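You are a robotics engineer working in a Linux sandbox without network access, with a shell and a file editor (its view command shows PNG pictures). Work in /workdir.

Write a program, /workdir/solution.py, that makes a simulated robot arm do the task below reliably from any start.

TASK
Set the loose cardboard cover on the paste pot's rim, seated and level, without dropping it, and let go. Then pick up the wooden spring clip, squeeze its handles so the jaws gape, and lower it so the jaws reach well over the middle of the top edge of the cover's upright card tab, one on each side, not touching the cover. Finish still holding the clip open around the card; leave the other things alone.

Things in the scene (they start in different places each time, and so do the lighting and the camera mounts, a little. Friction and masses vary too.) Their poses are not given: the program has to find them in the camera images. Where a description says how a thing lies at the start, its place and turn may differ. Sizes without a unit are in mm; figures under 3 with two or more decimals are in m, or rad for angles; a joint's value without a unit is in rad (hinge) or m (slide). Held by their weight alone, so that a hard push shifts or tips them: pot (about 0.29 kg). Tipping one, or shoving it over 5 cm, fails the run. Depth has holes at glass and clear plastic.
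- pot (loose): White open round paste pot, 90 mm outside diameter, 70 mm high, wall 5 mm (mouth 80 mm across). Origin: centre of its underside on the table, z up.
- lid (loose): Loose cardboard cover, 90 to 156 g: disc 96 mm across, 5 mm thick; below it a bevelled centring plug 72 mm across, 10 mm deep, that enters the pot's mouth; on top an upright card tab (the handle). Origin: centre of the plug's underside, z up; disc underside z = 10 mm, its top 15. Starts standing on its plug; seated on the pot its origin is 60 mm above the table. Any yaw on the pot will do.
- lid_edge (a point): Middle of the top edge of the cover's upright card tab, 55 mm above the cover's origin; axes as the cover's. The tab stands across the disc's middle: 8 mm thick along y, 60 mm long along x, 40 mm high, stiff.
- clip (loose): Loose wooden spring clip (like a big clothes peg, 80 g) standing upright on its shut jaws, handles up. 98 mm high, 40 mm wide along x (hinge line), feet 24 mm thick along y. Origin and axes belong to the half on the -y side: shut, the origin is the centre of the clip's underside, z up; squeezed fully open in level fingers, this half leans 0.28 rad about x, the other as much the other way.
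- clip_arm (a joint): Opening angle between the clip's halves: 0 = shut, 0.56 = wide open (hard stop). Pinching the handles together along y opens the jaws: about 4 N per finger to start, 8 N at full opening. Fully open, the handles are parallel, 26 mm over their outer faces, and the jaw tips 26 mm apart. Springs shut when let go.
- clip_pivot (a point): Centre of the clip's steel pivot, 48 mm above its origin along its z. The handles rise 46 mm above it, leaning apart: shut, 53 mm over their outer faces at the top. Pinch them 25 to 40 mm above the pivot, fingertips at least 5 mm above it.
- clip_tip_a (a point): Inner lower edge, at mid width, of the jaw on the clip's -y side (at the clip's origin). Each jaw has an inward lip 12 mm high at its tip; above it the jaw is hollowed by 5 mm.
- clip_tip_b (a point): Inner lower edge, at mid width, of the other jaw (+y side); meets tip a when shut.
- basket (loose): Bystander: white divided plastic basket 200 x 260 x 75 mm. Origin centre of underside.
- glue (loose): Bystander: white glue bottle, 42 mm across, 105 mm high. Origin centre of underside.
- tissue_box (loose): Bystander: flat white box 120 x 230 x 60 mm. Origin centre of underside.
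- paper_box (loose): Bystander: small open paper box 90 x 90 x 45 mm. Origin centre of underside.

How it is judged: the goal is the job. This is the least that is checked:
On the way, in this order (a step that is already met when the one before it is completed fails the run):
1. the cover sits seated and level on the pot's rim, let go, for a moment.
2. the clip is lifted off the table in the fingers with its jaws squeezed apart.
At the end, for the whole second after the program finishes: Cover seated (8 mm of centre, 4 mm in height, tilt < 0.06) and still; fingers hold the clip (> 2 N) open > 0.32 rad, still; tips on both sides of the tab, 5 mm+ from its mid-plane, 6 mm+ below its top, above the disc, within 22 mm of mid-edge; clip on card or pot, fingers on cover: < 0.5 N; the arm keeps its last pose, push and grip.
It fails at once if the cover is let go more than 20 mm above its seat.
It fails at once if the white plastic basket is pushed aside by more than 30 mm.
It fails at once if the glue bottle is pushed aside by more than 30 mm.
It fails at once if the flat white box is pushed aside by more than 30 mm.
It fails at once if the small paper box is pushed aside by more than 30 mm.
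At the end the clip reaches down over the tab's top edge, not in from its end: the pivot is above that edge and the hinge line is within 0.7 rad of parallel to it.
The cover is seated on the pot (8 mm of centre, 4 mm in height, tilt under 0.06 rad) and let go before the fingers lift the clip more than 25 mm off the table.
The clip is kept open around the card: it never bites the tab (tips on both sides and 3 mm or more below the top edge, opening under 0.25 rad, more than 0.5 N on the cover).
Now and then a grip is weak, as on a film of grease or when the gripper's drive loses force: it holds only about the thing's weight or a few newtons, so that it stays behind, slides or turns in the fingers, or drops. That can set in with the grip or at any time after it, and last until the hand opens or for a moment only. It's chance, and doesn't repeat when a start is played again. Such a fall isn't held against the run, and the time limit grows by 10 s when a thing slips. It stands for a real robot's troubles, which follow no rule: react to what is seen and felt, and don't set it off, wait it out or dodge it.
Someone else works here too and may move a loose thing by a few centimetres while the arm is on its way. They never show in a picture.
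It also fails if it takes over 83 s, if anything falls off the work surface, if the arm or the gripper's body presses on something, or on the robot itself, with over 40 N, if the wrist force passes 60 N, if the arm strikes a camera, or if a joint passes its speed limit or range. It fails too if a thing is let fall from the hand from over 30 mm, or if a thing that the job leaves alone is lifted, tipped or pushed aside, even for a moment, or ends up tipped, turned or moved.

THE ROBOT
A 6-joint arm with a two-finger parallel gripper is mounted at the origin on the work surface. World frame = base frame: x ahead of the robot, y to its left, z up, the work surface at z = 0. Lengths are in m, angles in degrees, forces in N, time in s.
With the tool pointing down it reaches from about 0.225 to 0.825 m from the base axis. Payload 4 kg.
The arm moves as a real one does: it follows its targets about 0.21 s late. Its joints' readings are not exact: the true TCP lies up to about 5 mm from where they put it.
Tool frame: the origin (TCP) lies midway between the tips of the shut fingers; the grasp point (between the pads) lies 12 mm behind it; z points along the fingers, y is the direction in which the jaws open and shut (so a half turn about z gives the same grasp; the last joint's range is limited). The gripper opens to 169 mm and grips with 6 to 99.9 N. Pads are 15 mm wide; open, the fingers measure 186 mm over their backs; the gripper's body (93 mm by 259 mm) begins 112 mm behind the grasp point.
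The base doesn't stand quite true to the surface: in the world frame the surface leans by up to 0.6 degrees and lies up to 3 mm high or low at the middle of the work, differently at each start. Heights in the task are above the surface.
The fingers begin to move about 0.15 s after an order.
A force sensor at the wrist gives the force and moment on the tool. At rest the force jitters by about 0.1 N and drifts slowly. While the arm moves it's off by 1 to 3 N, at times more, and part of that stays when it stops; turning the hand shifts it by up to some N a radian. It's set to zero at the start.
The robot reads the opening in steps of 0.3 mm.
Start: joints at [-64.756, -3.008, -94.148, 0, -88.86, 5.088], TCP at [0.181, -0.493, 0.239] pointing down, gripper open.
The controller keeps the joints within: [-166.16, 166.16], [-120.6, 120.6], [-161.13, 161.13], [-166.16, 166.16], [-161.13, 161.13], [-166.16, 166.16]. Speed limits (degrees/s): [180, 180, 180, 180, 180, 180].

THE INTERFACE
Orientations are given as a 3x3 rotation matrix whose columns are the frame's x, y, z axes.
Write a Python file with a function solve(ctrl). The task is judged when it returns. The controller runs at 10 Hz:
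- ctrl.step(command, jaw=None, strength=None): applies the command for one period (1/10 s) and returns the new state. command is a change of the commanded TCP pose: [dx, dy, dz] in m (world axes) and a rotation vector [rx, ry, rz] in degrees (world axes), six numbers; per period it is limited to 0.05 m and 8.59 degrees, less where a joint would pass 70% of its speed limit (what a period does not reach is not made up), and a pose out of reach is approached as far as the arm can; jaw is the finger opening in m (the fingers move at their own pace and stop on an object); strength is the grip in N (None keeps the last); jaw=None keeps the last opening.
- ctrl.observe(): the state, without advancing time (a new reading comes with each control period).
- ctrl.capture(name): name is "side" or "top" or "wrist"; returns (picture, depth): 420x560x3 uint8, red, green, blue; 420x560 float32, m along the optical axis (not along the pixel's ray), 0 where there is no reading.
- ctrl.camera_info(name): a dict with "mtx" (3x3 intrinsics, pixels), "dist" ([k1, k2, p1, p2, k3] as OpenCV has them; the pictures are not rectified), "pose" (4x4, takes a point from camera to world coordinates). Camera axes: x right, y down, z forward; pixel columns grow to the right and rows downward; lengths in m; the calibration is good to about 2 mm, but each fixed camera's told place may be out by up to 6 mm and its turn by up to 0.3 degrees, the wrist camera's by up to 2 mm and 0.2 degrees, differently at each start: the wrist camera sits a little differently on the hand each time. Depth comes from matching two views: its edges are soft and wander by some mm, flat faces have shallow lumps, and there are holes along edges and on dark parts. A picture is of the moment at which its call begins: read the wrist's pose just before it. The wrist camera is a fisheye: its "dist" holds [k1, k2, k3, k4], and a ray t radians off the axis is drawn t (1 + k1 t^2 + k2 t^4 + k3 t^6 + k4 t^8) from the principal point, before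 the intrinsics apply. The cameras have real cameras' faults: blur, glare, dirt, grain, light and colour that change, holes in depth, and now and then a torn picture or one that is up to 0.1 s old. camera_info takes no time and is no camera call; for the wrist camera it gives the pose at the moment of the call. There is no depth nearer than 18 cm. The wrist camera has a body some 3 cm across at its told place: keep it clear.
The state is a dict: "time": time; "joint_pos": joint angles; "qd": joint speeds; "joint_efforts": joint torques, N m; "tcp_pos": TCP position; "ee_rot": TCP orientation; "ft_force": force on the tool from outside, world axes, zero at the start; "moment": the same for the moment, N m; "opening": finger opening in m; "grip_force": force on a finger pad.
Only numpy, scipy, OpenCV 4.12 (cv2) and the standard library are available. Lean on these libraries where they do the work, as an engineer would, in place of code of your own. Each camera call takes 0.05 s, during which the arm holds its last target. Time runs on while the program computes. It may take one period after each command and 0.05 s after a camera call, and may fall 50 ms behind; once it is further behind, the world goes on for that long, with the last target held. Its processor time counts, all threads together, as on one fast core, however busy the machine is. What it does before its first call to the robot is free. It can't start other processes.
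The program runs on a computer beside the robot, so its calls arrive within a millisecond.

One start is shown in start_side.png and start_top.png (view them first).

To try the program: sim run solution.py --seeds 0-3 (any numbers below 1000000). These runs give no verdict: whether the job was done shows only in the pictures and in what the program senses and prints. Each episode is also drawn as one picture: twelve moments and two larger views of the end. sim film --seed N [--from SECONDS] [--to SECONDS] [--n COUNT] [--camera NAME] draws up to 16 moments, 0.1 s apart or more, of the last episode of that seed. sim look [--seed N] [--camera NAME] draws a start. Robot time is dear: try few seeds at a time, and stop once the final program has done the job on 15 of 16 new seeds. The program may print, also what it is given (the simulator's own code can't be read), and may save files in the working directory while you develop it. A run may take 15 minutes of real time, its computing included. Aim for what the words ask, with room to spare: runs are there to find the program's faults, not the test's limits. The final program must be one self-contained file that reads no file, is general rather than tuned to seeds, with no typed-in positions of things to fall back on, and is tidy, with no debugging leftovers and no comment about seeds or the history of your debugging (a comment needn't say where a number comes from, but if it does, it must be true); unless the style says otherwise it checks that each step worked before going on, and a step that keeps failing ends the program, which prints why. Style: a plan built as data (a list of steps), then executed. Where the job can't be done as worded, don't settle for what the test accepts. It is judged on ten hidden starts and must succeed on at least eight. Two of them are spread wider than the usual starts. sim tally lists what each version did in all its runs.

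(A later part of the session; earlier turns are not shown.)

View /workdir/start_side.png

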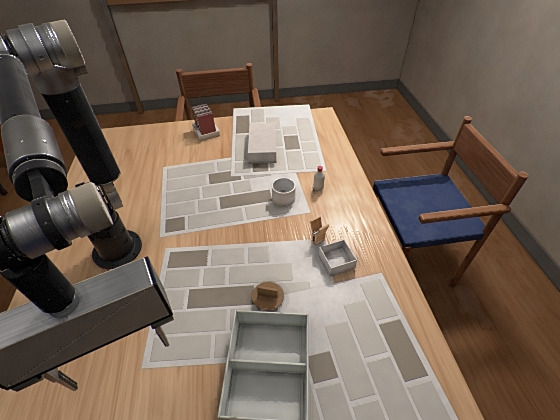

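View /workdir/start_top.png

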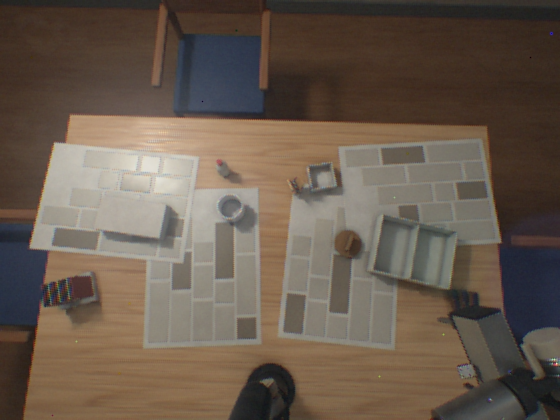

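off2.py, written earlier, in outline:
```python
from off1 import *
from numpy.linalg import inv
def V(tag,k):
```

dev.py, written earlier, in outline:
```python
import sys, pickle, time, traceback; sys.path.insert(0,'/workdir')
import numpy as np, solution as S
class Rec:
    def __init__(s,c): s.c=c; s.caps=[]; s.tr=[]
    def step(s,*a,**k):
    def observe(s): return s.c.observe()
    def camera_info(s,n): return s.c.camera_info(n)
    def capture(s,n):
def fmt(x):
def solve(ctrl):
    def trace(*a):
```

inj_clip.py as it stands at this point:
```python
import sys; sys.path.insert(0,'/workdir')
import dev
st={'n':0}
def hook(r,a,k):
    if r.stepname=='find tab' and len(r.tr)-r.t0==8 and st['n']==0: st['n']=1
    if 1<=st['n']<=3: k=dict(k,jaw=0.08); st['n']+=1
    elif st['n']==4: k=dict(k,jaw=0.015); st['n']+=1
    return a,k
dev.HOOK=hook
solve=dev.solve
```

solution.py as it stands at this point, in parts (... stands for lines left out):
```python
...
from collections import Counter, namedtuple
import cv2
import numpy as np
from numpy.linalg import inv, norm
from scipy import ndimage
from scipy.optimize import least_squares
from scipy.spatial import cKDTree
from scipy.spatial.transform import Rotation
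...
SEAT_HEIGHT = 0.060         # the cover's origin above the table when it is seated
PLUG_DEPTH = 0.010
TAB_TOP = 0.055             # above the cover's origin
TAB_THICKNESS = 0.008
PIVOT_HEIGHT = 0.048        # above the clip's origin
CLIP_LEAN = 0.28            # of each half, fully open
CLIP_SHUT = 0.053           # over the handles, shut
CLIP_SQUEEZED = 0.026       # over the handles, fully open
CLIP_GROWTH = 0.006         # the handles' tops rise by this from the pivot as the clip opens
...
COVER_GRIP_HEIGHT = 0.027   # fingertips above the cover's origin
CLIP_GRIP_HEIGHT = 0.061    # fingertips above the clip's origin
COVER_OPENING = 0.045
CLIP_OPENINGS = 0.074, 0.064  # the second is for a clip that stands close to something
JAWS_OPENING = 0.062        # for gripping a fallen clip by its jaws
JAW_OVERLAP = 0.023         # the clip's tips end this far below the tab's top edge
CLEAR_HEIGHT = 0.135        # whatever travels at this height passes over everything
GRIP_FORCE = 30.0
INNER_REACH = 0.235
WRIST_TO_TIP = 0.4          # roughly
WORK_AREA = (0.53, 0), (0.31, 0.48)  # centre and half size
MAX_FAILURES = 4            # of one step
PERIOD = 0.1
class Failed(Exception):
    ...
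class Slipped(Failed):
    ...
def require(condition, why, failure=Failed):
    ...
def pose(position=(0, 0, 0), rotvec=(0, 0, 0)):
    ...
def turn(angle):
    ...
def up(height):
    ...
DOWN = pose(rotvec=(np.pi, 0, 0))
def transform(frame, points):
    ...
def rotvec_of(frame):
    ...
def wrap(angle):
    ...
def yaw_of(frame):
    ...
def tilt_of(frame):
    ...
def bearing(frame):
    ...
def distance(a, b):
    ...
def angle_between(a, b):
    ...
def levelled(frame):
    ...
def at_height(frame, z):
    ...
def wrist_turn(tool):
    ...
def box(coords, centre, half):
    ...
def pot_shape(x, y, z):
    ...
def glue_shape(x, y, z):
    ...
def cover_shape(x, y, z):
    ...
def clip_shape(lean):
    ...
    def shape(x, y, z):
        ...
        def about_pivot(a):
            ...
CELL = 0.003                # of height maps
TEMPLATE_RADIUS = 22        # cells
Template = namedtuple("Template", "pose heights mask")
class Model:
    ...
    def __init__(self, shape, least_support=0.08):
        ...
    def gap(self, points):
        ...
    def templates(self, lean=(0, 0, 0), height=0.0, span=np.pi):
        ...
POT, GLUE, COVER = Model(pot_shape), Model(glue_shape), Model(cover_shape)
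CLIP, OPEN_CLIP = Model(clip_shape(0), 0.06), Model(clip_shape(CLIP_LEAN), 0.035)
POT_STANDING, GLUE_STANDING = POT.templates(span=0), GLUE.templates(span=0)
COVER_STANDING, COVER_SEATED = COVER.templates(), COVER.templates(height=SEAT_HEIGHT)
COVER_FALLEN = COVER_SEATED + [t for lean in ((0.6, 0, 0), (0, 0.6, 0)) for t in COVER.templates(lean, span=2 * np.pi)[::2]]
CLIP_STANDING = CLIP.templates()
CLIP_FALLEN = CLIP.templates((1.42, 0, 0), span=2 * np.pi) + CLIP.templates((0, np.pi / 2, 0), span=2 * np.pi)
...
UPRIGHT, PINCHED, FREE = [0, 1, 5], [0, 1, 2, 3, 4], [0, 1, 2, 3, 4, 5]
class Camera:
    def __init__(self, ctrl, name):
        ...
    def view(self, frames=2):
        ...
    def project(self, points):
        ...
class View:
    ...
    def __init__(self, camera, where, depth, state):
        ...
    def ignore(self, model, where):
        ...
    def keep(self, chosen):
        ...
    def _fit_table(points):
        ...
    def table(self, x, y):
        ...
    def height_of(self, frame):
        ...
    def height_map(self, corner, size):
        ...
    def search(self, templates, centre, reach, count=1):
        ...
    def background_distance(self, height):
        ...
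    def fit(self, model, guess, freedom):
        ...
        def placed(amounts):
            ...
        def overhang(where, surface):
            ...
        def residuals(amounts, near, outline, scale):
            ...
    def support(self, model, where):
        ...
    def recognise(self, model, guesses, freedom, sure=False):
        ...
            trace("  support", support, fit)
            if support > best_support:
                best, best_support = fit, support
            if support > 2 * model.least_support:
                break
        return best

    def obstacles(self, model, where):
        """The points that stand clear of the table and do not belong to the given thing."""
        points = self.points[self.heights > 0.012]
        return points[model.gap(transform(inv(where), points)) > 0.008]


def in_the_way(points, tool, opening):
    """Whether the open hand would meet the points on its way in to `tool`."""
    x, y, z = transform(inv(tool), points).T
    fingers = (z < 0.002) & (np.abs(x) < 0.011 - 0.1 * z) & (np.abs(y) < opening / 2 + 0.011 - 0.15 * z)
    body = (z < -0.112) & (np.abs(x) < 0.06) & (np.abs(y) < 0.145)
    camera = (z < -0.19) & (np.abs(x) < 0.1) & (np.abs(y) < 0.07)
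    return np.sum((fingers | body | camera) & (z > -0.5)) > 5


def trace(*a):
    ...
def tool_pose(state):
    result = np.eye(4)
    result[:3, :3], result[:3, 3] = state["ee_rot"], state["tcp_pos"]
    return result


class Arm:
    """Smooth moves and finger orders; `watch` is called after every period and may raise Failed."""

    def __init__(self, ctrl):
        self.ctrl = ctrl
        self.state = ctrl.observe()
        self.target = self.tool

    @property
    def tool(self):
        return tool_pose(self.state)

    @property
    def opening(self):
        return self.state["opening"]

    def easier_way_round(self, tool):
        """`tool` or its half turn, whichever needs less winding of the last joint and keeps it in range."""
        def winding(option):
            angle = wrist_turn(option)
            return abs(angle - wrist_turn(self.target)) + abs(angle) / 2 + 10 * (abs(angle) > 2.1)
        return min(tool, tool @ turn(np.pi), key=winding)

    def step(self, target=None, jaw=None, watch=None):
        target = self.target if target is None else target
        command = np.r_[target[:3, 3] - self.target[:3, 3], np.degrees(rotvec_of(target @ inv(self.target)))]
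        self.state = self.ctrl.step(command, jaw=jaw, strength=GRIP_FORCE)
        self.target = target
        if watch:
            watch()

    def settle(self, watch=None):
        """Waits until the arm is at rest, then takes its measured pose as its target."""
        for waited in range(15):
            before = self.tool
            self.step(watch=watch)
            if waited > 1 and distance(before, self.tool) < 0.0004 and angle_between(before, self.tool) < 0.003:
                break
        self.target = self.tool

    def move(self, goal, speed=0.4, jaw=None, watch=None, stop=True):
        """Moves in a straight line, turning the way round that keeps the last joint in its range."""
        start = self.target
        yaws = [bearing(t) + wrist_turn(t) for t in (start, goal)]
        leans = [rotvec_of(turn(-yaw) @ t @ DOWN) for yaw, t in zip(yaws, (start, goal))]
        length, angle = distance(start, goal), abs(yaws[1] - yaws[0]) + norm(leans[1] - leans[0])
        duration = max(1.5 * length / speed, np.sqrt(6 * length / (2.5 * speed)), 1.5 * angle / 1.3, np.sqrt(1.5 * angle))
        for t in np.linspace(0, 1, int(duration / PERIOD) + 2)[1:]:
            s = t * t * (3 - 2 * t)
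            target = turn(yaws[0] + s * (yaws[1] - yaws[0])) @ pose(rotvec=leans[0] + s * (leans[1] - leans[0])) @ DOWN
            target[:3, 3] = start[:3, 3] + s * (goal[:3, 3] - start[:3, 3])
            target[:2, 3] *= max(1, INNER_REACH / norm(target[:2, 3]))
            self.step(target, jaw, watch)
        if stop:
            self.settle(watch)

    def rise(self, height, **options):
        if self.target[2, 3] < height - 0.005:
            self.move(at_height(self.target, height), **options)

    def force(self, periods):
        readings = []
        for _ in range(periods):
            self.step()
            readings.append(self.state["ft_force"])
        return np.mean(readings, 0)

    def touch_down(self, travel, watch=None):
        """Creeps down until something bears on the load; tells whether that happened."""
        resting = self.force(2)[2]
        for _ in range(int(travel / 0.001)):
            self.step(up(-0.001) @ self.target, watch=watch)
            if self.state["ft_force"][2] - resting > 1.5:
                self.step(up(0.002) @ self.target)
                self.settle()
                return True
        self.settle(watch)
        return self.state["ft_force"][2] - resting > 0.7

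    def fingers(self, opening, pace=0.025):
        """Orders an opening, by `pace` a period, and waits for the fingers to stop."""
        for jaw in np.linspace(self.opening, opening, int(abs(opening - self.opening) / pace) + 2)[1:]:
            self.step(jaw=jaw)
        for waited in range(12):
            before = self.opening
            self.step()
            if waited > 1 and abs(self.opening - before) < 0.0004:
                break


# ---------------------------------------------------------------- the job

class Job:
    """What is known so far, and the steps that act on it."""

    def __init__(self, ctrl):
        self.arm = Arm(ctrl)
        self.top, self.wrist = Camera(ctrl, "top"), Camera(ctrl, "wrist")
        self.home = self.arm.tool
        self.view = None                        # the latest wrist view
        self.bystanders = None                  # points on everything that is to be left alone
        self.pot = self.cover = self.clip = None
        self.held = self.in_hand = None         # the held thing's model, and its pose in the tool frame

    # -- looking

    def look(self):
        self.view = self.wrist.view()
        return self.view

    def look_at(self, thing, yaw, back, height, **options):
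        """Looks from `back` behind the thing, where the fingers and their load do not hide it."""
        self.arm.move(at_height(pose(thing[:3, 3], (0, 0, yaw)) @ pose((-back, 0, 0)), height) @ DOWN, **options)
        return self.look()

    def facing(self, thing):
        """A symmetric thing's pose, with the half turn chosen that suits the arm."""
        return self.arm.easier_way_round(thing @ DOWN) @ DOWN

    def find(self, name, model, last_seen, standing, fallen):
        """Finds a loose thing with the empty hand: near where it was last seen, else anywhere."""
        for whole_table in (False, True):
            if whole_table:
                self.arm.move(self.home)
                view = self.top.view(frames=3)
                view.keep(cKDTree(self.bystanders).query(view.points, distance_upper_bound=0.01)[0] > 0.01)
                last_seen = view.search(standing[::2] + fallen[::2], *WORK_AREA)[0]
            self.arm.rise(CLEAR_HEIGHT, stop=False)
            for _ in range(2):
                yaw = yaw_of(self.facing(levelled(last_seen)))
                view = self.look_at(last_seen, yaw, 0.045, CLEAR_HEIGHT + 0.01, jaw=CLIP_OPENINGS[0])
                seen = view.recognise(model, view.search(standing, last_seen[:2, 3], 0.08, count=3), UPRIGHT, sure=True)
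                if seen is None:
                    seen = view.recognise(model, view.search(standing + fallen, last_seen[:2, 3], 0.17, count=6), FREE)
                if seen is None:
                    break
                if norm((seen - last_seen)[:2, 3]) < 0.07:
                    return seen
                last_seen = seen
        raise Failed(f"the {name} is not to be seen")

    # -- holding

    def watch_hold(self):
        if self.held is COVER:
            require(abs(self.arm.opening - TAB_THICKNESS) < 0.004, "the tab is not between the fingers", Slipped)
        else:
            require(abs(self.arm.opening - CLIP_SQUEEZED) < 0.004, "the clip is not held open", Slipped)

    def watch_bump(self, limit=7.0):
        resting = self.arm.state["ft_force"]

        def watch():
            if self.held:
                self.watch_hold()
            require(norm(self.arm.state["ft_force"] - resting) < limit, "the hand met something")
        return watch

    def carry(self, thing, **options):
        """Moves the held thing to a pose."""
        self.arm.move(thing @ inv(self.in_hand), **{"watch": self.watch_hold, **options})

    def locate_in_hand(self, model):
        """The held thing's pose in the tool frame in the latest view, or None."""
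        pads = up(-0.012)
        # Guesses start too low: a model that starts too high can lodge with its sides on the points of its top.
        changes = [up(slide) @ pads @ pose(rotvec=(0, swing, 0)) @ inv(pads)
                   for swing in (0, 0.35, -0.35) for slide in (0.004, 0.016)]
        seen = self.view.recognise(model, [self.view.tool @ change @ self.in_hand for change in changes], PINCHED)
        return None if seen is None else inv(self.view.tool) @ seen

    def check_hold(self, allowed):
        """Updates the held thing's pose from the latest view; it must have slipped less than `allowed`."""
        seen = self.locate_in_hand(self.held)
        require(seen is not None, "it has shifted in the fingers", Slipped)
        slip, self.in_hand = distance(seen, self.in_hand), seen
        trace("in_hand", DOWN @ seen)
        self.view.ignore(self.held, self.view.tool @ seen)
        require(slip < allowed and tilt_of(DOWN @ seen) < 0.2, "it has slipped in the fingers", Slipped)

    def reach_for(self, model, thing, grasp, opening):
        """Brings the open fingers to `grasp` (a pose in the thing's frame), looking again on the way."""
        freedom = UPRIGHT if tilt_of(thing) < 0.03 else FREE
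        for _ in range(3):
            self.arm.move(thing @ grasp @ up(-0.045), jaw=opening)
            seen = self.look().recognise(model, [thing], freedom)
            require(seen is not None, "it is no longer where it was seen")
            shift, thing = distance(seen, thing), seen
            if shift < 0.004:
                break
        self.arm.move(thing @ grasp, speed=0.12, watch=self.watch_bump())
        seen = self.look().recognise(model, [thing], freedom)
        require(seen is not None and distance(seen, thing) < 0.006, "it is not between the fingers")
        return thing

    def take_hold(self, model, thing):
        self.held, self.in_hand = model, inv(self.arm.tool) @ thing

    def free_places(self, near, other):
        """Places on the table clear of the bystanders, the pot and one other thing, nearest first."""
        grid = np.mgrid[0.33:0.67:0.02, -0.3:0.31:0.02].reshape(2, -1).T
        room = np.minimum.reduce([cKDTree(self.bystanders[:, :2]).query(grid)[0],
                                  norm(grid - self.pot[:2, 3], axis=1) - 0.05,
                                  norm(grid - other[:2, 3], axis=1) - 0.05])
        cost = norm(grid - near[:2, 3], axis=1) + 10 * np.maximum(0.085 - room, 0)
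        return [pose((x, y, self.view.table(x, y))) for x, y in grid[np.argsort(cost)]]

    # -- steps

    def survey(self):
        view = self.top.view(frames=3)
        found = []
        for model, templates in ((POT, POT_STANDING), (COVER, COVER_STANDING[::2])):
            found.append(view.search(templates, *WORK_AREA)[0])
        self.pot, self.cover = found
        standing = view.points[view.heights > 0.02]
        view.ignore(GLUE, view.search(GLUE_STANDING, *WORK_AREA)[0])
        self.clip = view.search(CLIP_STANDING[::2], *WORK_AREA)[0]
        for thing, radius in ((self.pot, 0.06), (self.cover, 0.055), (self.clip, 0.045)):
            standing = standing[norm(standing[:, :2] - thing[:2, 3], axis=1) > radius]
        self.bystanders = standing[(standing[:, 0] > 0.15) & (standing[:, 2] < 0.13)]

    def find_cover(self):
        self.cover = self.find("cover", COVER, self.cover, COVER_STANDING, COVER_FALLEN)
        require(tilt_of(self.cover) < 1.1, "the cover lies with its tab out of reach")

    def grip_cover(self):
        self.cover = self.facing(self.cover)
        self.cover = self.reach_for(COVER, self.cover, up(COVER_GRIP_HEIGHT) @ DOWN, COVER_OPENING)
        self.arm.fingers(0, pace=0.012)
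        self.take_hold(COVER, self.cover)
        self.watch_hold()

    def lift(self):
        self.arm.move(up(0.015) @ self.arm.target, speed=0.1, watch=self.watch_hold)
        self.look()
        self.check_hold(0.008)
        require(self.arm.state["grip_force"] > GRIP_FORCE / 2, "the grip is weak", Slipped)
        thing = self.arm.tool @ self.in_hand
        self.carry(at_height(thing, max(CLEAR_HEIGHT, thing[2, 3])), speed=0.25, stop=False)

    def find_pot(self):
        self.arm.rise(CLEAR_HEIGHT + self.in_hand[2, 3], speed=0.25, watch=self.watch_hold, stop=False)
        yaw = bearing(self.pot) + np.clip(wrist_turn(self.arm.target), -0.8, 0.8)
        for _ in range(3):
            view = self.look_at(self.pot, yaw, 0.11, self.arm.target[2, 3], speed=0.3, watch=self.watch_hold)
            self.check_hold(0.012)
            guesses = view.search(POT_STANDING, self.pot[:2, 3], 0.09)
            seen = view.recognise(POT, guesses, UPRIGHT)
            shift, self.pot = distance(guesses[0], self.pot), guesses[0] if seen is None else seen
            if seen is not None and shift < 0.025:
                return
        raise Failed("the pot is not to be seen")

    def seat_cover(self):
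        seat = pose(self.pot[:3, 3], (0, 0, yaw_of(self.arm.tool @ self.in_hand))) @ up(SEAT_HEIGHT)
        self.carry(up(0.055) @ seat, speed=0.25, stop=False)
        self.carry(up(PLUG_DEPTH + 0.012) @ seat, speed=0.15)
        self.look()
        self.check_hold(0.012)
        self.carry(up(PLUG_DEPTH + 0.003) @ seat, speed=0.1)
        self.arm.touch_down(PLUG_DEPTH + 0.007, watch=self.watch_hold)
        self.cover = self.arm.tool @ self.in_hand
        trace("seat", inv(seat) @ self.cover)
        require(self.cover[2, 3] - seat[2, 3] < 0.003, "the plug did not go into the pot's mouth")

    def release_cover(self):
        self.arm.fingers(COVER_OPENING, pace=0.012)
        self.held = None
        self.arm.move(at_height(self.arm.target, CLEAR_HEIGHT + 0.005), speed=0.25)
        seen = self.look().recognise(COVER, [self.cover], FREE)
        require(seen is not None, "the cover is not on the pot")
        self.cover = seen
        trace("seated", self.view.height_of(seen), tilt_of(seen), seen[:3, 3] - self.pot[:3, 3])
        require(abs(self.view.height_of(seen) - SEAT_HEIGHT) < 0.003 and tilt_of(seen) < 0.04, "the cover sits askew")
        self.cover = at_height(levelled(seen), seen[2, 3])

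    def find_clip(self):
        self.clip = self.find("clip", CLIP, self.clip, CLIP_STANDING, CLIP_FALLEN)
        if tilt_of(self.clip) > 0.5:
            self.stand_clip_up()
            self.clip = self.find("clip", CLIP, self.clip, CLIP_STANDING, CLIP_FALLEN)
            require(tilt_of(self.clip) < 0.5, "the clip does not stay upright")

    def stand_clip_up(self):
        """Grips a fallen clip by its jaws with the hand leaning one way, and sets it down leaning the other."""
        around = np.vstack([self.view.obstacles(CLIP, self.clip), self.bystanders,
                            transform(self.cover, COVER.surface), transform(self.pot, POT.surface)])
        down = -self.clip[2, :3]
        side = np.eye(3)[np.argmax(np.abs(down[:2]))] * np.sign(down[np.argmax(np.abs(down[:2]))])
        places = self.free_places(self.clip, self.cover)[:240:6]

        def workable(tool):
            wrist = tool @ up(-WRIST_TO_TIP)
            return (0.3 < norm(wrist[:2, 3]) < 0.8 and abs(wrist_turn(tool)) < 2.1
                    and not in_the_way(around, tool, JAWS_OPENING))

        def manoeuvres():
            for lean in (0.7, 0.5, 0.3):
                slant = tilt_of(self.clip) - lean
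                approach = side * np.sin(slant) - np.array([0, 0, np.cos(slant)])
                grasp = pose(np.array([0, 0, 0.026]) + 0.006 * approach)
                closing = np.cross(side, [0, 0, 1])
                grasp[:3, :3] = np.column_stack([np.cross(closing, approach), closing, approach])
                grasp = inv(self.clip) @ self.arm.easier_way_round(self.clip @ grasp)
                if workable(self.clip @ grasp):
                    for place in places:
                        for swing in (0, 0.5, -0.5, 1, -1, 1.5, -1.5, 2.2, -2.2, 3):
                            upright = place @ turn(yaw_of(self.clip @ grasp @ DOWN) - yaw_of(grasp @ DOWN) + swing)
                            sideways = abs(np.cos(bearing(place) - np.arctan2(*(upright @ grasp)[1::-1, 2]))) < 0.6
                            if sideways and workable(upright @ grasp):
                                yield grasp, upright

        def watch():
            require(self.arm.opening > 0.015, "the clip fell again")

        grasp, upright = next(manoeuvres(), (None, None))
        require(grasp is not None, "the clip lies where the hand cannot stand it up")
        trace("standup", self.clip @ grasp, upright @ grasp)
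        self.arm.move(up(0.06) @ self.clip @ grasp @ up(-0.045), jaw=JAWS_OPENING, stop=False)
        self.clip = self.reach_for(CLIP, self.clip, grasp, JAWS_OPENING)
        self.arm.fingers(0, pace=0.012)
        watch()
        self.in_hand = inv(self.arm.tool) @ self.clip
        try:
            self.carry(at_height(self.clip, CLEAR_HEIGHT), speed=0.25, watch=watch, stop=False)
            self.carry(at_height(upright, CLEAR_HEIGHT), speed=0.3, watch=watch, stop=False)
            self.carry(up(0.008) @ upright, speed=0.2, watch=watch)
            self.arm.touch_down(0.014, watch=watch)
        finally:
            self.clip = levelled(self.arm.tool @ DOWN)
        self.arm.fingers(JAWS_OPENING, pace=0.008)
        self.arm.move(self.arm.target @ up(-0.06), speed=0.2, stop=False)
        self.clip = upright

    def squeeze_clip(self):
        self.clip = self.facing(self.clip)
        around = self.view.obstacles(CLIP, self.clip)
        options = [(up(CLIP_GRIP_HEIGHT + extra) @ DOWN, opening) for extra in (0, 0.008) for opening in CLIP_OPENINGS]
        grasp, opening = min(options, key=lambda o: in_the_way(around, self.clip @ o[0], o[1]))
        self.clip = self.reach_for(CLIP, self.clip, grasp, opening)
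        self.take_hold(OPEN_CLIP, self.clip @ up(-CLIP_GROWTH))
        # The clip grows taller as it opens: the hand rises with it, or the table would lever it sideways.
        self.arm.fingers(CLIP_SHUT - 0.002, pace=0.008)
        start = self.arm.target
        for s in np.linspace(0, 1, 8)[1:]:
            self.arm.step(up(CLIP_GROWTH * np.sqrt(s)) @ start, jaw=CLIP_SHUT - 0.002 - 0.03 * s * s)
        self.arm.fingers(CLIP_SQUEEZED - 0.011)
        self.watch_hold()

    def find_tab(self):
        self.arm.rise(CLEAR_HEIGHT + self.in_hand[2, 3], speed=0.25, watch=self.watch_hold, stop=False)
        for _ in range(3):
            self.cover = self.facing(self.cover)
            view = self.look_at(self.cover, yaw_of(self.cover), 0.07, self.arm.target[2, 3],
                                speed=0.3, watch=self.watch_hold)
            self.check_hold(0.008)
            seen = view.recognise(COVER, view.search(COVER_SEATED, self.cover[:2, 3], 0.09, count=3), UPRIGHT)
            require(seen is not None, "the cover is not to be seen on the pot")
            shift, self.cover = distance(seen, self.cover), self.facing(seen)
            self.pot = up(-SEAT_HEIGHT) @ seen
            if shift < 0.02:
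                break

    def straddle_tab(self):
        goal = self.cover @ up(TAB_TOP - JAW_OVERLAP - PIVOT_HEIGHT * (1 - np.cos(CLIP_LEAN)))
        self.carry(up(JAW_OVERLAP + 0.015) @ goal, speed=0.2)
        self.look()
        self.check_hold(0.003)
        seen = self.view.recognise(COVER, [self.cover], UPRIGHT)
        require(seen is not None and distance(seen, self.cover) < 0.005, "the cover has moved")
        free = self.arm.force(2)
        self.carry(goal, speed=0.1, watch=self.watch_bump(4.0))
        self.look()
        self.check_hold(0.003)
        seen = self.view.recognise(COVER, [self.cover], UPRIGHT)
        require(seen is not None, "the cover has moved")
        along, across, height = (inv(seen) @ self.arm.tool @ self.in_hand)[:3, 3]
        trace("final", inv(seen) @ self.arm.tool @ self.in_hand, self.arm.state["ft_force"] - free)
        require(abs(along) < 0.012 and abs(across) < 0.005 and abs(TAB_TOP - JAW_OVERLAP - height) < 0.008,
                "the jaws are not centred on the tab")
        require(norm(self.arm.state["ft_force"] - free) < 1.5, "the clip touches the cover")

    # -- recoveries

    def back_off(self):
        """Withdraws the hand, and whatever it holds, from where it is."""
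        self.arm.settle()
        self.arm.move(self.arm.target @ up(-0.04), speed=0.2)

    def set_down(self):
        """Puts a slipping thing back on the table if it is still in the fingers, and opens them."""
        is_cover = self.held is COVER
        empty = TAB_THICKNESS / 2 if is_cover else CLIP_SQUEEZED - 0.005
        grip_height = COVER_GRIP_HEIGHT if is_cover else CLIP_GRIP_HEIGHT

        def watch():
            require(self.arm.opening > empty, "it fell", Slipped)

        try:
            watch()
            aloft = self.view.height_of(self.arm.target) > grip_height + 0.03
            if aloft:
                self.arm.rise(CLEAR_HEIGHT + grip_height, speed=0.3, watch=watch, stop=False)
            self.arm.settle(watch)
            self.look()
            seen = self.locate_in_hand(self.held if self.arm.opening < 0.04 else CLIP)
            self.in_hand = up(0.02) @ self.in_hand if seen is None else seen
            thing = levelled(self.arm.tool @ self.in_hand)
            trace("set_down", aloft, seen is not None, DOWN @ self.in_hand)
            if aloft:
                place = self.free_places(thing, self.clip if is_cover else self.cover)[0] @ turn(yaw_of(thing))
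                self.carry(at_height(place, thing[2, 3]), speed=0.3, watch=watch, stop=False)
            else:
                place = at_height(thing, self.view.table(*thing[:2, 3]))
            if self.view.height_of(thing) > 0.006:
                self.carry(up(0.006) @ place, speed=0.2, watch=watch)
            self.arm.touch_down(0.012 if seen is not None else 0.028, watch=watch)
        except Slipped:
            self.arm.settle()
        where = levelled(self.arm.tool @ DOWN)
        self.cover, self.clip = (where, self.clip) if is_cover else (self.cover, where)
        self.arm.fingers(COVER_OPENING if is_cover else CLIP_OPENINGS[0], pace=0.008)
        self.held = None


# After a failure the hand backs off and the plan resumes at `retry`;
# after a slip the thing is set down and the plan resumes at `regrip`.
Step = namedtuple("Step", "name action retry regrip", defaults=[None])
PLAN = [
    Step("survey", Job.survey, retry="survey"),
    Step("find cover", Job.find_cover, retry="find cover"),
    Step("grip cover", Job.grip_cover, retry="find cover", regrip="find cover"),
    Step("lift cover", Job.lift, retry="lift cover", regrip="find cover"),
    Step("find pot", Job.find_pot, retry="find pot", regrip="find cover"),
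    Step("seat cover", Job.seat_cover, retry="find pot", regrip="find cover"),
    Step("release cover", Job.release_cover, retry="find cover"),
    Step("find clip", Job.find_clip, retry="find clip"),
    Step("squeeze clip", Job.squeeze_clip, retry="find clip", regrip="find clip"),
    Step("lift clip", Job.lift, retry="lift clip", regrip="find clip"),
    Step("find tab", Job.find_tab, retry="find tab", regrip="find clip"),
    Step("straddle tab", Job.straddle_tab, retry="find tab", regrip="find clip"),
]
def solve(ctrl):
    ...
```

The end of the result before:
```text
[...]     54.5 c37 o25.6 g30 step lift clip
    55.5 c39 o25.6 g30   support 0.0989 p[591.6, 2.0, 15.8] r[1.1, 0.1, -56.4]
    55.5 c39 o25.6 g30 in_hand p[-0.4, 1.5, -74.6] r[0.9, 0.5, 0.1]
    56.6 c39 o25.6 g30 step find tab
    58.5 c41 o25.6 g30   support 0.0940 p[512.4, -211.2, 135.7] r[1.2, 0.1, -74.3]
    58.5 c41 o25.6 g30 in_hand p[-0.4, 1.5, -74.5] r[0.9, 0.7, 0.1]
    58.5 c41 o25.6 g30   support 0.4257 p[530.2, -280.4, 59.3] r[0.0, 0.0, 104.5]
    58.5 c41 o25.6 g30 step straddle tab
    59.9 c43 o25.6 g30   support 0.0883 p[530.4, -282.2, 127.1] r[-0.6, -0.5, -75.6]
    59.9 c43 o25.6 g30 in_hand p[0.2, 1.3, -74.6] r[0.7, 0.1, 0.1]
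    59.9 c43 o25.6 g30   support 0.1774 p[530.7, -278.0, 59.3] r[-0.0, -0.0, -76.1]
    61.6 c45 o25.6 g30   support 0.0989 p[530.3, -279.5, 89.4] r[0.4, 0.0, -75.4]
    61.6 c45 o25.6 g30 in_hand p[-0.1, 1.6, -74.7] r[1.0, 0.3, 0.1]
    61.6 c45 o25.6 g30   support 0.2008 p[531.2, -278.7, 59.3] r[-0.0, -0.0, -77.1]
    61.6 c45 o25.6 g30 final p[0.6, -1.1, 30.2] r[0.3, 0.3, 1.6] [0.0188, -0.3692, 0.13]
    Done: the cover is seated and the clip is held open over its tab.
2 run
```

```bash
cd /workdir; python3 - <<'E'
s=open('solution.py').read()
a=s.index("    def find_clip(self):"); b=s.index("    def squeeze_clip(self):")
s=s[:a]+'''    def find_clip(self):
        for _ in range(3):
            self.clip = self.find("clip", CLIP, self.clip, CLIP_STANDING, CLIP_FALLEN)
            if tilt_of(self.clip) < 0.2:
                return
            print("The clip has fallen over; standing it up.")
            self.move_fallen_clip(*self.plan_for_fallen_clip())
        raise Failed("the clip does not stay upright")

    def plan_for_fallen_clip(self):
        """A grasp of the clip's jaws and a pose to set the clip down in.

        The hand leans one way to pick the clip up and the other way to stand it on its feet.
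        Where there is no room to lean, the clip is only moved, lying, to where there is.
        """
        around = np.vstack([self.view.obstacles(CLIP, self.clip)[::3], self.bystanders,
                            transform(self.cover, COVER.surface[::3]), transform(self.pot, POT.surface[::3])])
        places = self.free_places(self.clip, self.cover)[:200:8]
        axis = np.argmax(np.abs(self.clip[2, :2]))
        underside = -np.sign(self.clip[2, axis]) * np.eye(3)[axis]
        closing = np.cross(underside, (0, 0, 1))

        def workable(tool):
            wrist = tool @ up(-WRIST_TO_TIP)
            return (0.3 < norm(wrist[:2, 3]) < 0.8 and abs(wrist_turn(tool)) < 2.1
                    and not in_the_way(around, tool, JAWS_OPENING))

        for lean in (0.7, 0.5, 0.3, 0, -0.3):
            slant = tilt_of(self.clip) - lean
            approach = underside * np.sin(slant) - (0, 0, np.cos(slant))
            grasp = pose((0, 0, 0.026) + 0.006 * approach)
            grasp[:3, :3] = np.column_stack([np.cross(closing, approach), closing, approach])
            grasp = inv(self.clip) @ self.arm.easier_way_round(self.clip @ grasp)
            if not workable(self.clip @ grasp):
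                continue
            resting = np.eye(4) if lean > 0 else up(self.view.height_of(self.clip)) @ pose(rotvec=rotvec_of(self.clip))
            standing_over = (resting @ grasp)[:2, 2] if lean > 0 else resting[:2, 2]
            for place in places:
                # Leaning across the arm's plane, not along it, keeps the wrist clear of its singularity.
                across = [place @ turn(bearing(place) + side - np.arctan2(*standing_over[::-1])) @ resting
                          for side in (1.57, -1.57, 1.0, -1.0, 2.1, -2.1)]
                for goal in sorted(across, key=lambda g: abs(wrist_turn(g @ grasp) - wrist_turn(self.clip @ grasp))):
                    if workable(goal @ grasp) and (lean > 0 or distance(place, self.pot) > 0.17):
                        return grasp, goal
        raise Failed("the clip lies where the hand cannot get at it")

    def move_fallen_clip(self, grasp, goal):
        def watch():
            require(self.arm.opening > 0.015, "the clip fell again")

        trace("standup", self.clip @ grasp, goal @ grasp, goal)
        self.arm.move(at_height(self.clip @ grasp @ up(-0.045), CLEAR_HEIGHT), jaw=JAWS_OPENING, stop=False)
        self.clip = self.reach_for(CLIP, self.clip, grasp, JAWS_OPENING)
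        self.arm.fingers(0, pace=0.012)
        watch()
        self.in_hand = inv(self.arm.tool) @ self.clip
        try:
            self.carry(at_height(self.clip, CLEAR_HEIGHT), speed=0.3, watch=watch, stop=False)
            self.carry(at_height(goal, CLEAR_HEIGHT), speed=0.3, watch=watch, stop=False)
            self.carry(up(0.007) @ goal, speed=0.2, watch=watch)
            self.arm.touch_down(0.013, watch=watch)
        finally:
            self.clip = self.arm.tool @ self.in_hand
        self.arm.fingers(JAWS_OPENING, pace=0.01)
        self.arm.move(self.arm.target @ up(-0.06), speed=0.25, stop=False)

'''+s[b:]
a=s.index("    def obstacles("); b=s.index("def in_the_way")
s=s[:a]+'''    def obstacles(self, model, where):
        """The points near a thing that stand clear of the table and are neither its own nor stray."""
        points = self.points[(self.heights > 0.012) & (norm(self.points - where[:3, 3], axis=1) < 0.25)]
        points = points[model.gap(transform(inv(where), points)) > 0.008]
        return points[cKDTree(points).query_ball_point(points, 0.005, return_length=True) > 7]


'''+s[b:]
open('solution.py','w').write(s)
E
cat > off6.py <<'E'
from off2 import *
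v=V('14499.255',33); c=S.pose((.5907,.002,.001),(0,0,np.radians(124.8))); a=v.obstacles(S.CLIP,c); print(len(a)); q=S.transform(inv(c),a); print(q[np.hypot(q[:,0],q[:,1])<0.07].round(3))
print(S.in_the_way(a,c@S.up(.061)@S.DOWN,0.074))
E
python3 off6.py
cat > inj_lid.py <<'E'
import sys; sys.path.insert(0,'/workdir')
import dev
st={'n':0}
def hook(r,a,k):
    import numpy as np
    late = int(r.caps[0][1]['pose'][0,3]*1e6)%2
    if r.stepname==('seat cover' if late else 'find pot') and len(r.tr)-r.t0==(9 if late else 10) and st['n']==0: st['n']=1
    if st['n']==1: k=dict(k,jaw=0.0115); st['n']+=1
    elif 2<=st['n']<4: st['n']+=1
    elif st['n']==4: k=dict(k,jaw=0.0); st['n']+=1
    return a,k
dev.HOOK=hook
solve=dev.solve
E
sim run inj_clip.py --seeds 4 | grep -v 'drawn\|support' | awk '/seed|peaks|tag/{print} /step find clip/{p=1} /^seed/{p=0} p'; sim run inj_lid.py --seeds 10-13 | grep -v 'drawn\|in_hand' | awk '/seed|peaks|tag|Done|Giv|final/{print;next} /step find pot/{p=1} /step find clip/{p=0} p'
```

```text
import 0.5037178993225098
262
[]
False
seed 4: ran (43.18 s, 1.32 s of it while the program computed)
  peaks (forces smoothed over 0.04 s; joint_speed as a share of its limit): {'wrist_N': 7.5, 'joint_speed': 0.45}
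    tag 14593.820
    19.5 c17 o45.0 g0 step find clip
    21.7 c19 o73.9 g0 step squeeze clip
    26.2 c23 o25.6 g30 step lift clip
    27.2 c25 o25.6 g30 in_hand p[-0.4, 0.8, -70.2] r[0.1, 0.6, 0.0]
    28.3 c25 o25.6 g30 step find tab
    29.3 s, find tab: the clip is not held open
    31.3 c25 o73.9 g0 step find clip
    The clip has fallen over; standing it up.
    32.5 s, find clip: the clip lies where the hand cannot get at it
    34.3 c27 o73.9 g0 step find clip
    The clip has fallen over; standing it up.
    35.9 s, find clip: the clip lies where the hand cannot get at it
    37.6 c29 o73.9 g0 step find clip
    The clip has fallen over; standing it up.
    38.6 s, find clip: the clip lies where the hand cannot get at it
    40.4 c31 o73.9 g0 step find clip
    The clip has fallen over; standing it up.
    41.4 s, find clip: the clip lies where the hand cannot get at it
    Giving up: 'find clip' keeps failing.
1 run
seed 10: ran (53.25 s, 0.3 s of it while the program computed)
  peaks (forces smoothed over 0.04 s; joint_speed as a share of its limit): {'wrist_N': 5.11, 'joint_speed': 0.27}
    tag 14637.009
    18.9 c21 o7.8 g16 step find pot
    20.6 c23 o0.8 g0   support -1.0656 p[569.1, 56.3, 131.4] r[0.3, -0.3, 59.3]
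    20.6 c23 o0.8 g0   support -1.1432 p[569.1, 56.3, 119.4] r[0.3, -0.3, 59.3]
    20.6 c23 o0.8 g0   support -1.2815 p[576.1, 68.2, 134.0] r[10.6, -18.5, 58.6]
    20.6 c23 o0.8 g0   support -1.3645 p[576.2, 68.2, 122.0] r[10.6, -18.5, 58.6]
    20.6 c23 o0.8 g0   support -0.8474 p[562.0, 44.4, 133.8] r[-10.1, 17.9, 58.7]
    20.6 c23 o0.8 g0   support -0.9177 p[562.0, 44.4, 121.8] r[-10.1, 17.9, 58.7]
    20.4 s, find pot: it has shifted in the fingers
    21.9 c23 o45.0 g0 step find cover
    23.1 c25 o73.9 g0   support 0.4264 p[586.7, 33.0, 5.1] r[0.0, 0.0, 58.0]
    23.1 c25 o73.9 g0 step grip cover
    24.4 c27 o45.0 g0   support 0.3173 p[587.0, 31.6, 5.1] r[-0.0, -0.0, 55.8]
    25.9 c29 o45.0 g0   support 0.2908 p[587.1, 31.4, 5.1] r[-0.0, -0.0, 55.5]
    26.6 c29 o7.8 g30 step lift cover
    27.6 c31 o7.8 g30   support 0.2396 p[585.6, 32.8, 18.6] r[0.2, 0.0, 55.8]
    28.8 c31 o7.8 g30 step find pot
    29.8 c33 o7.8 g30   support 0.2249 p[568.3, 57.5, 135.3] r[0.4, -0.1, 59.5]
    29.8 c33 o7.8 g30   support 0.2882 p[620.1, 152.1, 6.2] r[0.0, 0.0, 0.1]
    29.8 c33 o7.8 g30 step seat cover
    32.1 c35 o7.8 g30   support 0.2279 p[620.8, 151.6, 88.4] r[-0.2, -0.0, 59.4]
    35.2 c35 o7.8 g30 seat p[0.3, -0.3, -2.1] r[-0.0, -0.1, 0.1]
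    35.2 c35 o7.8 g30 step release cover
    37.2 c37 o45.0 g0   support 0.2955 p[619.3, 153.1, 64.4] r[0.6, 0.2, 58.2]
    37.2 c37 o45.0 g0 seated 0.0593 0.0096 [-0.0008, 0.001, 0.0582]
    52.0 c51 o25.6 g30 final p[2.8, -2.6, 30.1] r[0.2, -0.3, 8.2] [-0.0557, -0.0292, 0.2336]
    Done: the cover is seated and the clip is held open over its tab.
seed 11: ran (47.86 s, 0.21 s of it while the program computed)
  peaks (forces smoothed over 0.04 s; joint_speed as a share of its limit): {'wrist_N': 8.56, 'joint_speed': 0.48}
    tag 14637.022
    9.3 c11 o7.8 g30 step find pot
    10.9 s, find pot: the tab is not between the fingers
    12.7 c11 o45.0 g0 step find cover
    13.9 c13 o73.9 g0   support 0.2205 p[318.5, -74.7, 1.2] r[0.0, 0.0, 117.9]
    15.6 c15 o73.9 g0   support 0.4244 p[318.8, -72.2, 0.4] r[0.0, 0.0, 166.6]
    15.6 c15 o73.9 g0 step grip cover
    17.5 c17 o45.0 g0   support 0.3173 p[318.8, -74.7, 0.4] r[0.0, -0.0, -15.7]
    19.0 c19 o45.0 g0   support 0.2918 p[318.7, -74.8, 0.4] r[0.0, -0.0, -14.2]
    19.7 c19 o7.8 g30 step lift cover
    20.8 c21 o7.8 g30   support 0.2423 p[319.0, -75.7, 14.4] r[-0.1, -0.1, -15.6]
    21.9 c21 o7.8 g30 step find pot
    23.5 c23 o7.8 g30   support 0.2376 p[261.8, -184.1, 135.8] r[-0.2, -0.1, -38.5]
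    23.5 c23 o7.8 g30   support 0.2847 p[354.9, -245.0, 1.7] r[0.0, 0.0, 0.5]
    23.5 c23 o7.8 g30 step seat cover
    25.9 c25 o7.8 g30   support 0.2346 p[354.2, -245.9, 83.3] r[0.1, 0.0, -38.5]
    29.0 c25 o7.8 g30 seat p[-0.2, 0.1, -1.6] r[-0.0, 0.0, 0.1]
    29.0 c25 o7.8 g30 step release cover
    31.1 c27 o45.0 g0   support 0.2932 p[355.0, -244.6, 60.4] r[-0.0, -0.2, -36.5]
    31.1 c27 o45.0 g0 seated 0.0593 0.0042 [0.0001, 0.0004, 0.0587]
    46.6 c41 o25.6 g30 final p[0.4, -1.6, 30.2] r[0.3, 0.2, 2.2] [-0.0165, -0.2163, 0.111]
    Done: the cover is seated and the clip is held open over its tab.
seed 12: ran (48.56 s, 0.41 s of it while the program computed)
  peaks (forces smoothed over 0.04 s; joint_speed as a share of its limit): {'wrist_N': 4.89, 'joint_speed': 0.27}
    tag 14637.059
    9.0 c11 o7.8 g30 step find pot
    12.3 c13 o7.8 g30   support 0.2242 p[284.0, 290.5, 135.7] r[0.3, -0.4, -7.2]
    12.3 c13 o7.8 g30   support 0.2945 p[387.9, 274.3, 4.6] r[0.0, 0.0, -0.4]
    12.3 c13 o7.8 g30 step seat cover
    13.8 s, seat cover: the tab is not between the fingers
    15.3 c13 o45.0 g0 step find cover
    16.4 c15 o73.9 g0   support -0.4806 p[306.2, 354.9, 4.6] r[0.0, 0.0, 120.0]
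    16.4 c15 o73.9 g0   support -0.5147 p[306.2, 354.9, 4.6] r[0.0, 0.0, 75.0]
    16.4 c15 o73.9 g0   support -0.4880 p[306.2, 354.9, 4.6] r[0.0, 0.0, 30.0]
    16.6 c15 o73.9 g0   support 0.3598 p[388.8, 274.2, 63.6] r[-0.4, -0.3, 170.9]
    16.6 c15 o73.9 g0 step grip cover
    17.7 c17 o45.0 g0   support 0.2661 p[388.9, 273.9, 63.6] r[0.2, -0.3, -6.3]
    19.2 c19 o45.0 g0   support 0.2369 p[388.8, 273.9, 63.6] r[0.2, -0.3, -7.3]
    19.9 c19 o7.8 g30 step lift cover
    21.0 c21 o7.8 g30   support 0.2226 p[388.7, 275.6, 78.2] r[0.3, -0.1, -6.3]
    21.8 c21 o7.8 g30 step find pot
    23.4 c23 o7.8 g30   support 0.2192 p[278.9, 287.2, 135.2] r[0.1, 0.1, -6.3]
    23.4 c23 o7.8 g30   support 0.3067 p[387.8, 274.1, 4.6] r[0.0, 0.0, -0.0]
    23.4 c23 o7.8 g30 step seat cover
    25.8 c25 o7.8 g30   support 0.2256 p[387.8, 273.7, 86.9] r[-0.1, 0.1, -6.2]
    28.8 c25 o7.8 g30 seat p[-0.0, -0.1, -1.2] r[-0.0, 0.0, 0.0]
    28.8 c25 o7.8 g30 step release cover
    30.9 c27 o45.0 g0   support 0.2801 p[387.2, 274.1, 63.7] r[-0.0, -0.2, -7.6]
    30.9 c27 o45.0 g0 seated 0.0588 0.0027 [-0.0006, -0.0, 0.0591]
    47.3 c41 o25.6 g30 final p[0.4, -1.5, 30.4] r[0.0, 0.3, -0.7] [0.241, 0.0846, -0.1259]
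    Done: the cover is seated and the clip is held open over its tab.
seed 13: ran (85.84 s, 3.24 s of it while the program computed)
  peaks (forces smoothed over 0.04 s; joint_speed as a share of its limit): {'wrist_N': 6.82, 'joint_speed': 0.47}; upsets: ['lid was moved 32 mm at 2.2 s']
    tag 14637.004
    9.5 c11 o7.8 g30 step find pot
    11.1 s, find pot: the tab is not between the fingers
    12.5 c11 o45.0 g0 step find cover
    13.6 c13 o73.9 g0   support -0.4595 p[274.4, 379.7, 8.9] r[0.0, 0.0, 150.0]
    13.6 c13 o73.9 g0   support -0.4562 p[274.4, 379.7, 8.9] r[0.0, 0.0, 0.0]
    13.6 c13 o73.9 g0   support -0.5335 p[274.4, 379.7, 8.9] r[0.0, 0.0, 105.0]
    13.8 c13 o73.9 g0   support -0.7801 p[386.5, 265.1, 60.5] r[1.8, -2.8, 15.0]
    13.8 c13 o73.9 g0   support -0.9093 p[386.0, 266.5, 63.0] r[0.3, 0.3, 165.3]
    13.9 c13 o73.9 g0   support -0.8979 p[388.6, 266.1, 62.7] r[-1.7, 2.2, 60.2]
    13.9 c13 o73.9 g0   support -1.0110 p[388.9, 265.8, 64.6] r[1.3, 1.3, 106.0]
    14.0 c13 o73.9 g0   support -0.0706 p[386.4, 267.7, 39.8] r[17.7, -38.0, -40.2]
    14.0 c13 o73.9 g0   support -0.1650 p[377.8, 266.2, 37.6] r[22.9, 30.3, 90.5]
    22.4 c18 o73.9 g0   support -1.4685 p[316.9, 354.4, 9.5] r[0.0, 0.0, 90.0]
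    22.4 c18 o73.9 g0   support -1.4585 p[316.9, 351.4, 9.5] r[0.0, 0.0, 0.0]
    22.4 c18 o73.9 g0   support -1.4759 p[316.9, 354.4, 9.5] r[0.0, 0.0, 150.0]
    22.6 c18 o73.9 g0   support -0.4424 p[538.4, 444.9, 61.5] r[-6.1, 12.0, 58.7]
    22.6 c18 o73.9 g0   support -0.4615 p[538.4, 444.9, 61.5] r[4.9, 16.5, 146.4]
    22.6 c18 o73.9 g0   support -0.5027 p[537.8, 445.2, 61.5] r[-10.7, 7.4, -3.0]
    22.7 c18 o73.9 g0   support -0.4374 p[538.0, 444.9, 61.4] r[-2.0, 14.4, 95.9]
    22.8 c18 o73.9 g0   support -0.0335 p[391.7, 268.5, 42.9] r[18.2, -41.6, -45.0]
    22.8 c18 o73.9 g0   support -0.1359 p[379.3, 267.8, 38.0] r[19.9, 29.1, 85.2]
    22.3 s, find cover: the cover is not to be seen
    24.2 c18 o73.9 g0 step find cover
    27.6 c20 o73.9 g0   support -0.4394 p[274.4, 379.7, 8.9] r[0.0, 0.0, 150.0]
    27.6 c20 o73.9 g0   support -0.5643 p[280.4, 379.7, 8.9] r[0.0, 0.0, 105.0]
    27.6 c20 o73.9 g0   support -0.4388 p[274.4, 379.7, 8.9] r[0.0, 0.0, 0.0]
    27.8 c20 o73.9 g0   support -0.7503 p[386.2, 265.7, 59.6] r[-1.2, -1.5, 14.2]
    27.8 c20 o73.9 g0   support -0.9053 p[386.2, 266.2, 63.1] r[-0.8, 0.7, 166.3]
    27.9 c20 o73.9 g0   support -0.8591 p[389.0, 265.9, 61.2] r[-2.7, 3.6, 59.4]
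    28.0 c20 o73.9 g0   support -0.9334 p[389.0, 266.0, 62.8] r[6.0, 4.4, 104.3]
    28.0 c20 o73.9 g0   support -0.0619 p[387.5, 266.4, 40.4] r[18.4, -38.6, -44.5]
    28.0 c20 o73.9 g0   support -0.1553 p[377.2, 266.3, 37.8] r[19.6, 30.3, 84.7]
    36.5 c25 o73.9 g0   support -1.4505 p[316.9, 351.4, 9.5] r[0.0, 0.0, 0.0]
    36.5 c25 o73.9 g0   support -1.4662 p[319.9, 351.4, 9.5] r[0.0, 0.0, 90.0]
    36.5 c25 o73.9 g0   support -1.4749 p[316.9, 351.4, 9.5] r[0.0, 0.0, 150.0]
    36.7 c25 o73.9 g0   support -0.7841 p[386.0, 266.7, 60.1] r[-0.1, -0.2, 15.7]
    36.7 c25 o73.9 g0   support -0.7718 p[535.9, 445.6, 64.4] r[-4.1, 9.8, -1.5]
    36.8 c25 o73.9 g0   support -0.7420 p[535.9, 445.2, 64.0] r[3.9, 11.4, 84.7]
    36.8 c25 o73.9 g0   support -0.6255 p[535.8, 445.2, 63.0] r[11.4, 10.8, 137.2]
    36.9 c25 o73.9 g0   support -1.1342 p[542.4, 447.4, 67.8] r[0.5, 0.5, 50.4]
    36.9 c25 o73.9 g0   support -0.0676 p[390.9, 268.4, 41.2] r[19.5, -39.5, -44.9]
    36.4 s, find cover: the cover is not to be seen
    38.2 c25 o73.9 g0 step find cover
    41.6 c27 o73.9 g0   support -0.4414 p[274.4, 379.7, 8.9] r[0.0, 0.0, 150.0]
    41.6 c27 o73.9 g0   support -0.5214 p[274.4, 379.7, 8.9] r[0.0, 0.0, 105.0]
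    41.6 c27 o73.9 g0   support -0.6118 p[283.4, 379.7, 8.8] r[0.0, 0.0, 60.0]
    41.9 c27 o73.9 g0   support -0.7403 p[386.8, 265.9, 59.8] r[-0.9, -1.0, 15.0]
    41.9 c27 o73.9 g0   support -0.8718 p[386.2, 265.5, 62.5] r[-2.0, 1.8, 165.5]
    42.0 c27 o73.9 g0   support -0.8879 p[387.0, 265.0, 61.6] r[-2.9, 1.6, 59.8]
    42.0 c27 o73.9 g0   support -0.9639 p[388.8, 266.2, 64.5] r[1.2, 0.7, 105.1]
    42.1 c27 o73.9 g0   support -0.0549 p[388.4, 266.1, 41.3] r[20.8, -38.6, -47.5]
    42.1 c27 o73.9 g0   support -0.1506 p[376.6, 265.4, 37.9] r[20.5, 30.7, 85.3]
    50.4 c32 o73.9 g0   support -1.4632 p[313.9, 354.4, 9.6] r[0.0, 0.0, 90.0]
    50.4 c32 o73.9 g0   support -1.4568 p[313.9, 354.4, 9.6] r[0.0, 0.0, 0.0]
    50.4 c32 o73.9 g0   support -1.4675 p[313.9, 354.4, 9.6] r[0.0, 0.0, 150.0]
    50.6 c32 o73.9 g0   support -1.1777 p[538.9, 447.2, 67.8] r[1.0, 0.5, 62.4]
    50.6 c32 o73.9 g0   support -0.6854 p[536.9, 445.9, 63.7] r[7.2, 12.3, 137.4]
    50.6 c32 o73.9 g0   support -0.7319 p[536.8, 444.8, 64.2] r[-7.0, 7.9, -3.4]
    50.6 c32 o73.9 g0   support -0.4742 p[538.4, 444.0, 61.8] r[0.2, 15.1, 101.2]
    50.6 c32 o73.9 g0   support 0.2222 p[391.2, 269.5, 41.4] r[15.7, -50.2, -38.3]
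    50.6 c32 o73.9 g0 step grip cover
    52.8 c34 o45.0 g0   support 0.2758 p[391.5, 264.2, 41.7] r[-72.7, -15.6, 131.3]
    54.0 c36 o45.0 g0   support 0.2828 p[391.1, 264.9, 41.1] r[-73.1, -14.9, 132.2]
    55.5 c38 o45.0 g0   support 0.2426 p[391.3, 265.1, 40.5] r[-72.9, -15.3, 131.4]
    56.2 c38 o7.8 g30 step lift cover
    57.4 c40 o7.8 g30   support 0.2470 p[389.0, 268.8, 50.9] r[-68.9, -16.2, 134.9]
    58.3 c40 o7.8 g30 step find pot
    61.7 c42 o7.8 g30   support 0.2456 p[437.0, 169.3, 134.6] r[2.5, -3.2, 76.2]
    61.7 c42 o7.8 g30   support 0.2830 p[457.8, 268.0, 8.2] r[0.0, 0.0, -0.7]
    61.7 c42 o7.8 g30 step seat cover
    64.0 c44 o7.8 g30   support 0.2426 p[458.5, 268.3, 90.9] r[0.0, -0.1, 76.2]
    67.0 c44 o7.8 g30 seat p[-0.1, -0.3, -2.6] r[-0.0, 0.0, 0.1]
    67.0 c44 o7.8 g30 step release cover
    69.0 c46 o45.0 g0   support 0.3293 p[457.5, 268.4, 66.0] r[0.6, -0.0, 76.6]
    69.0 c46 o45.0 g0 seated 0.0589 0.0095 [-0.0003, 0.0004, 0.0578]
    84.5 c60 o25.6 g30 final p[0.7, 0.4, 30.3] r[-0.3, 0.2, 0.1] [0.1083, 0.0937, 0.2628]
    Done: the cover is seated and the clip is held open over its tab.
```

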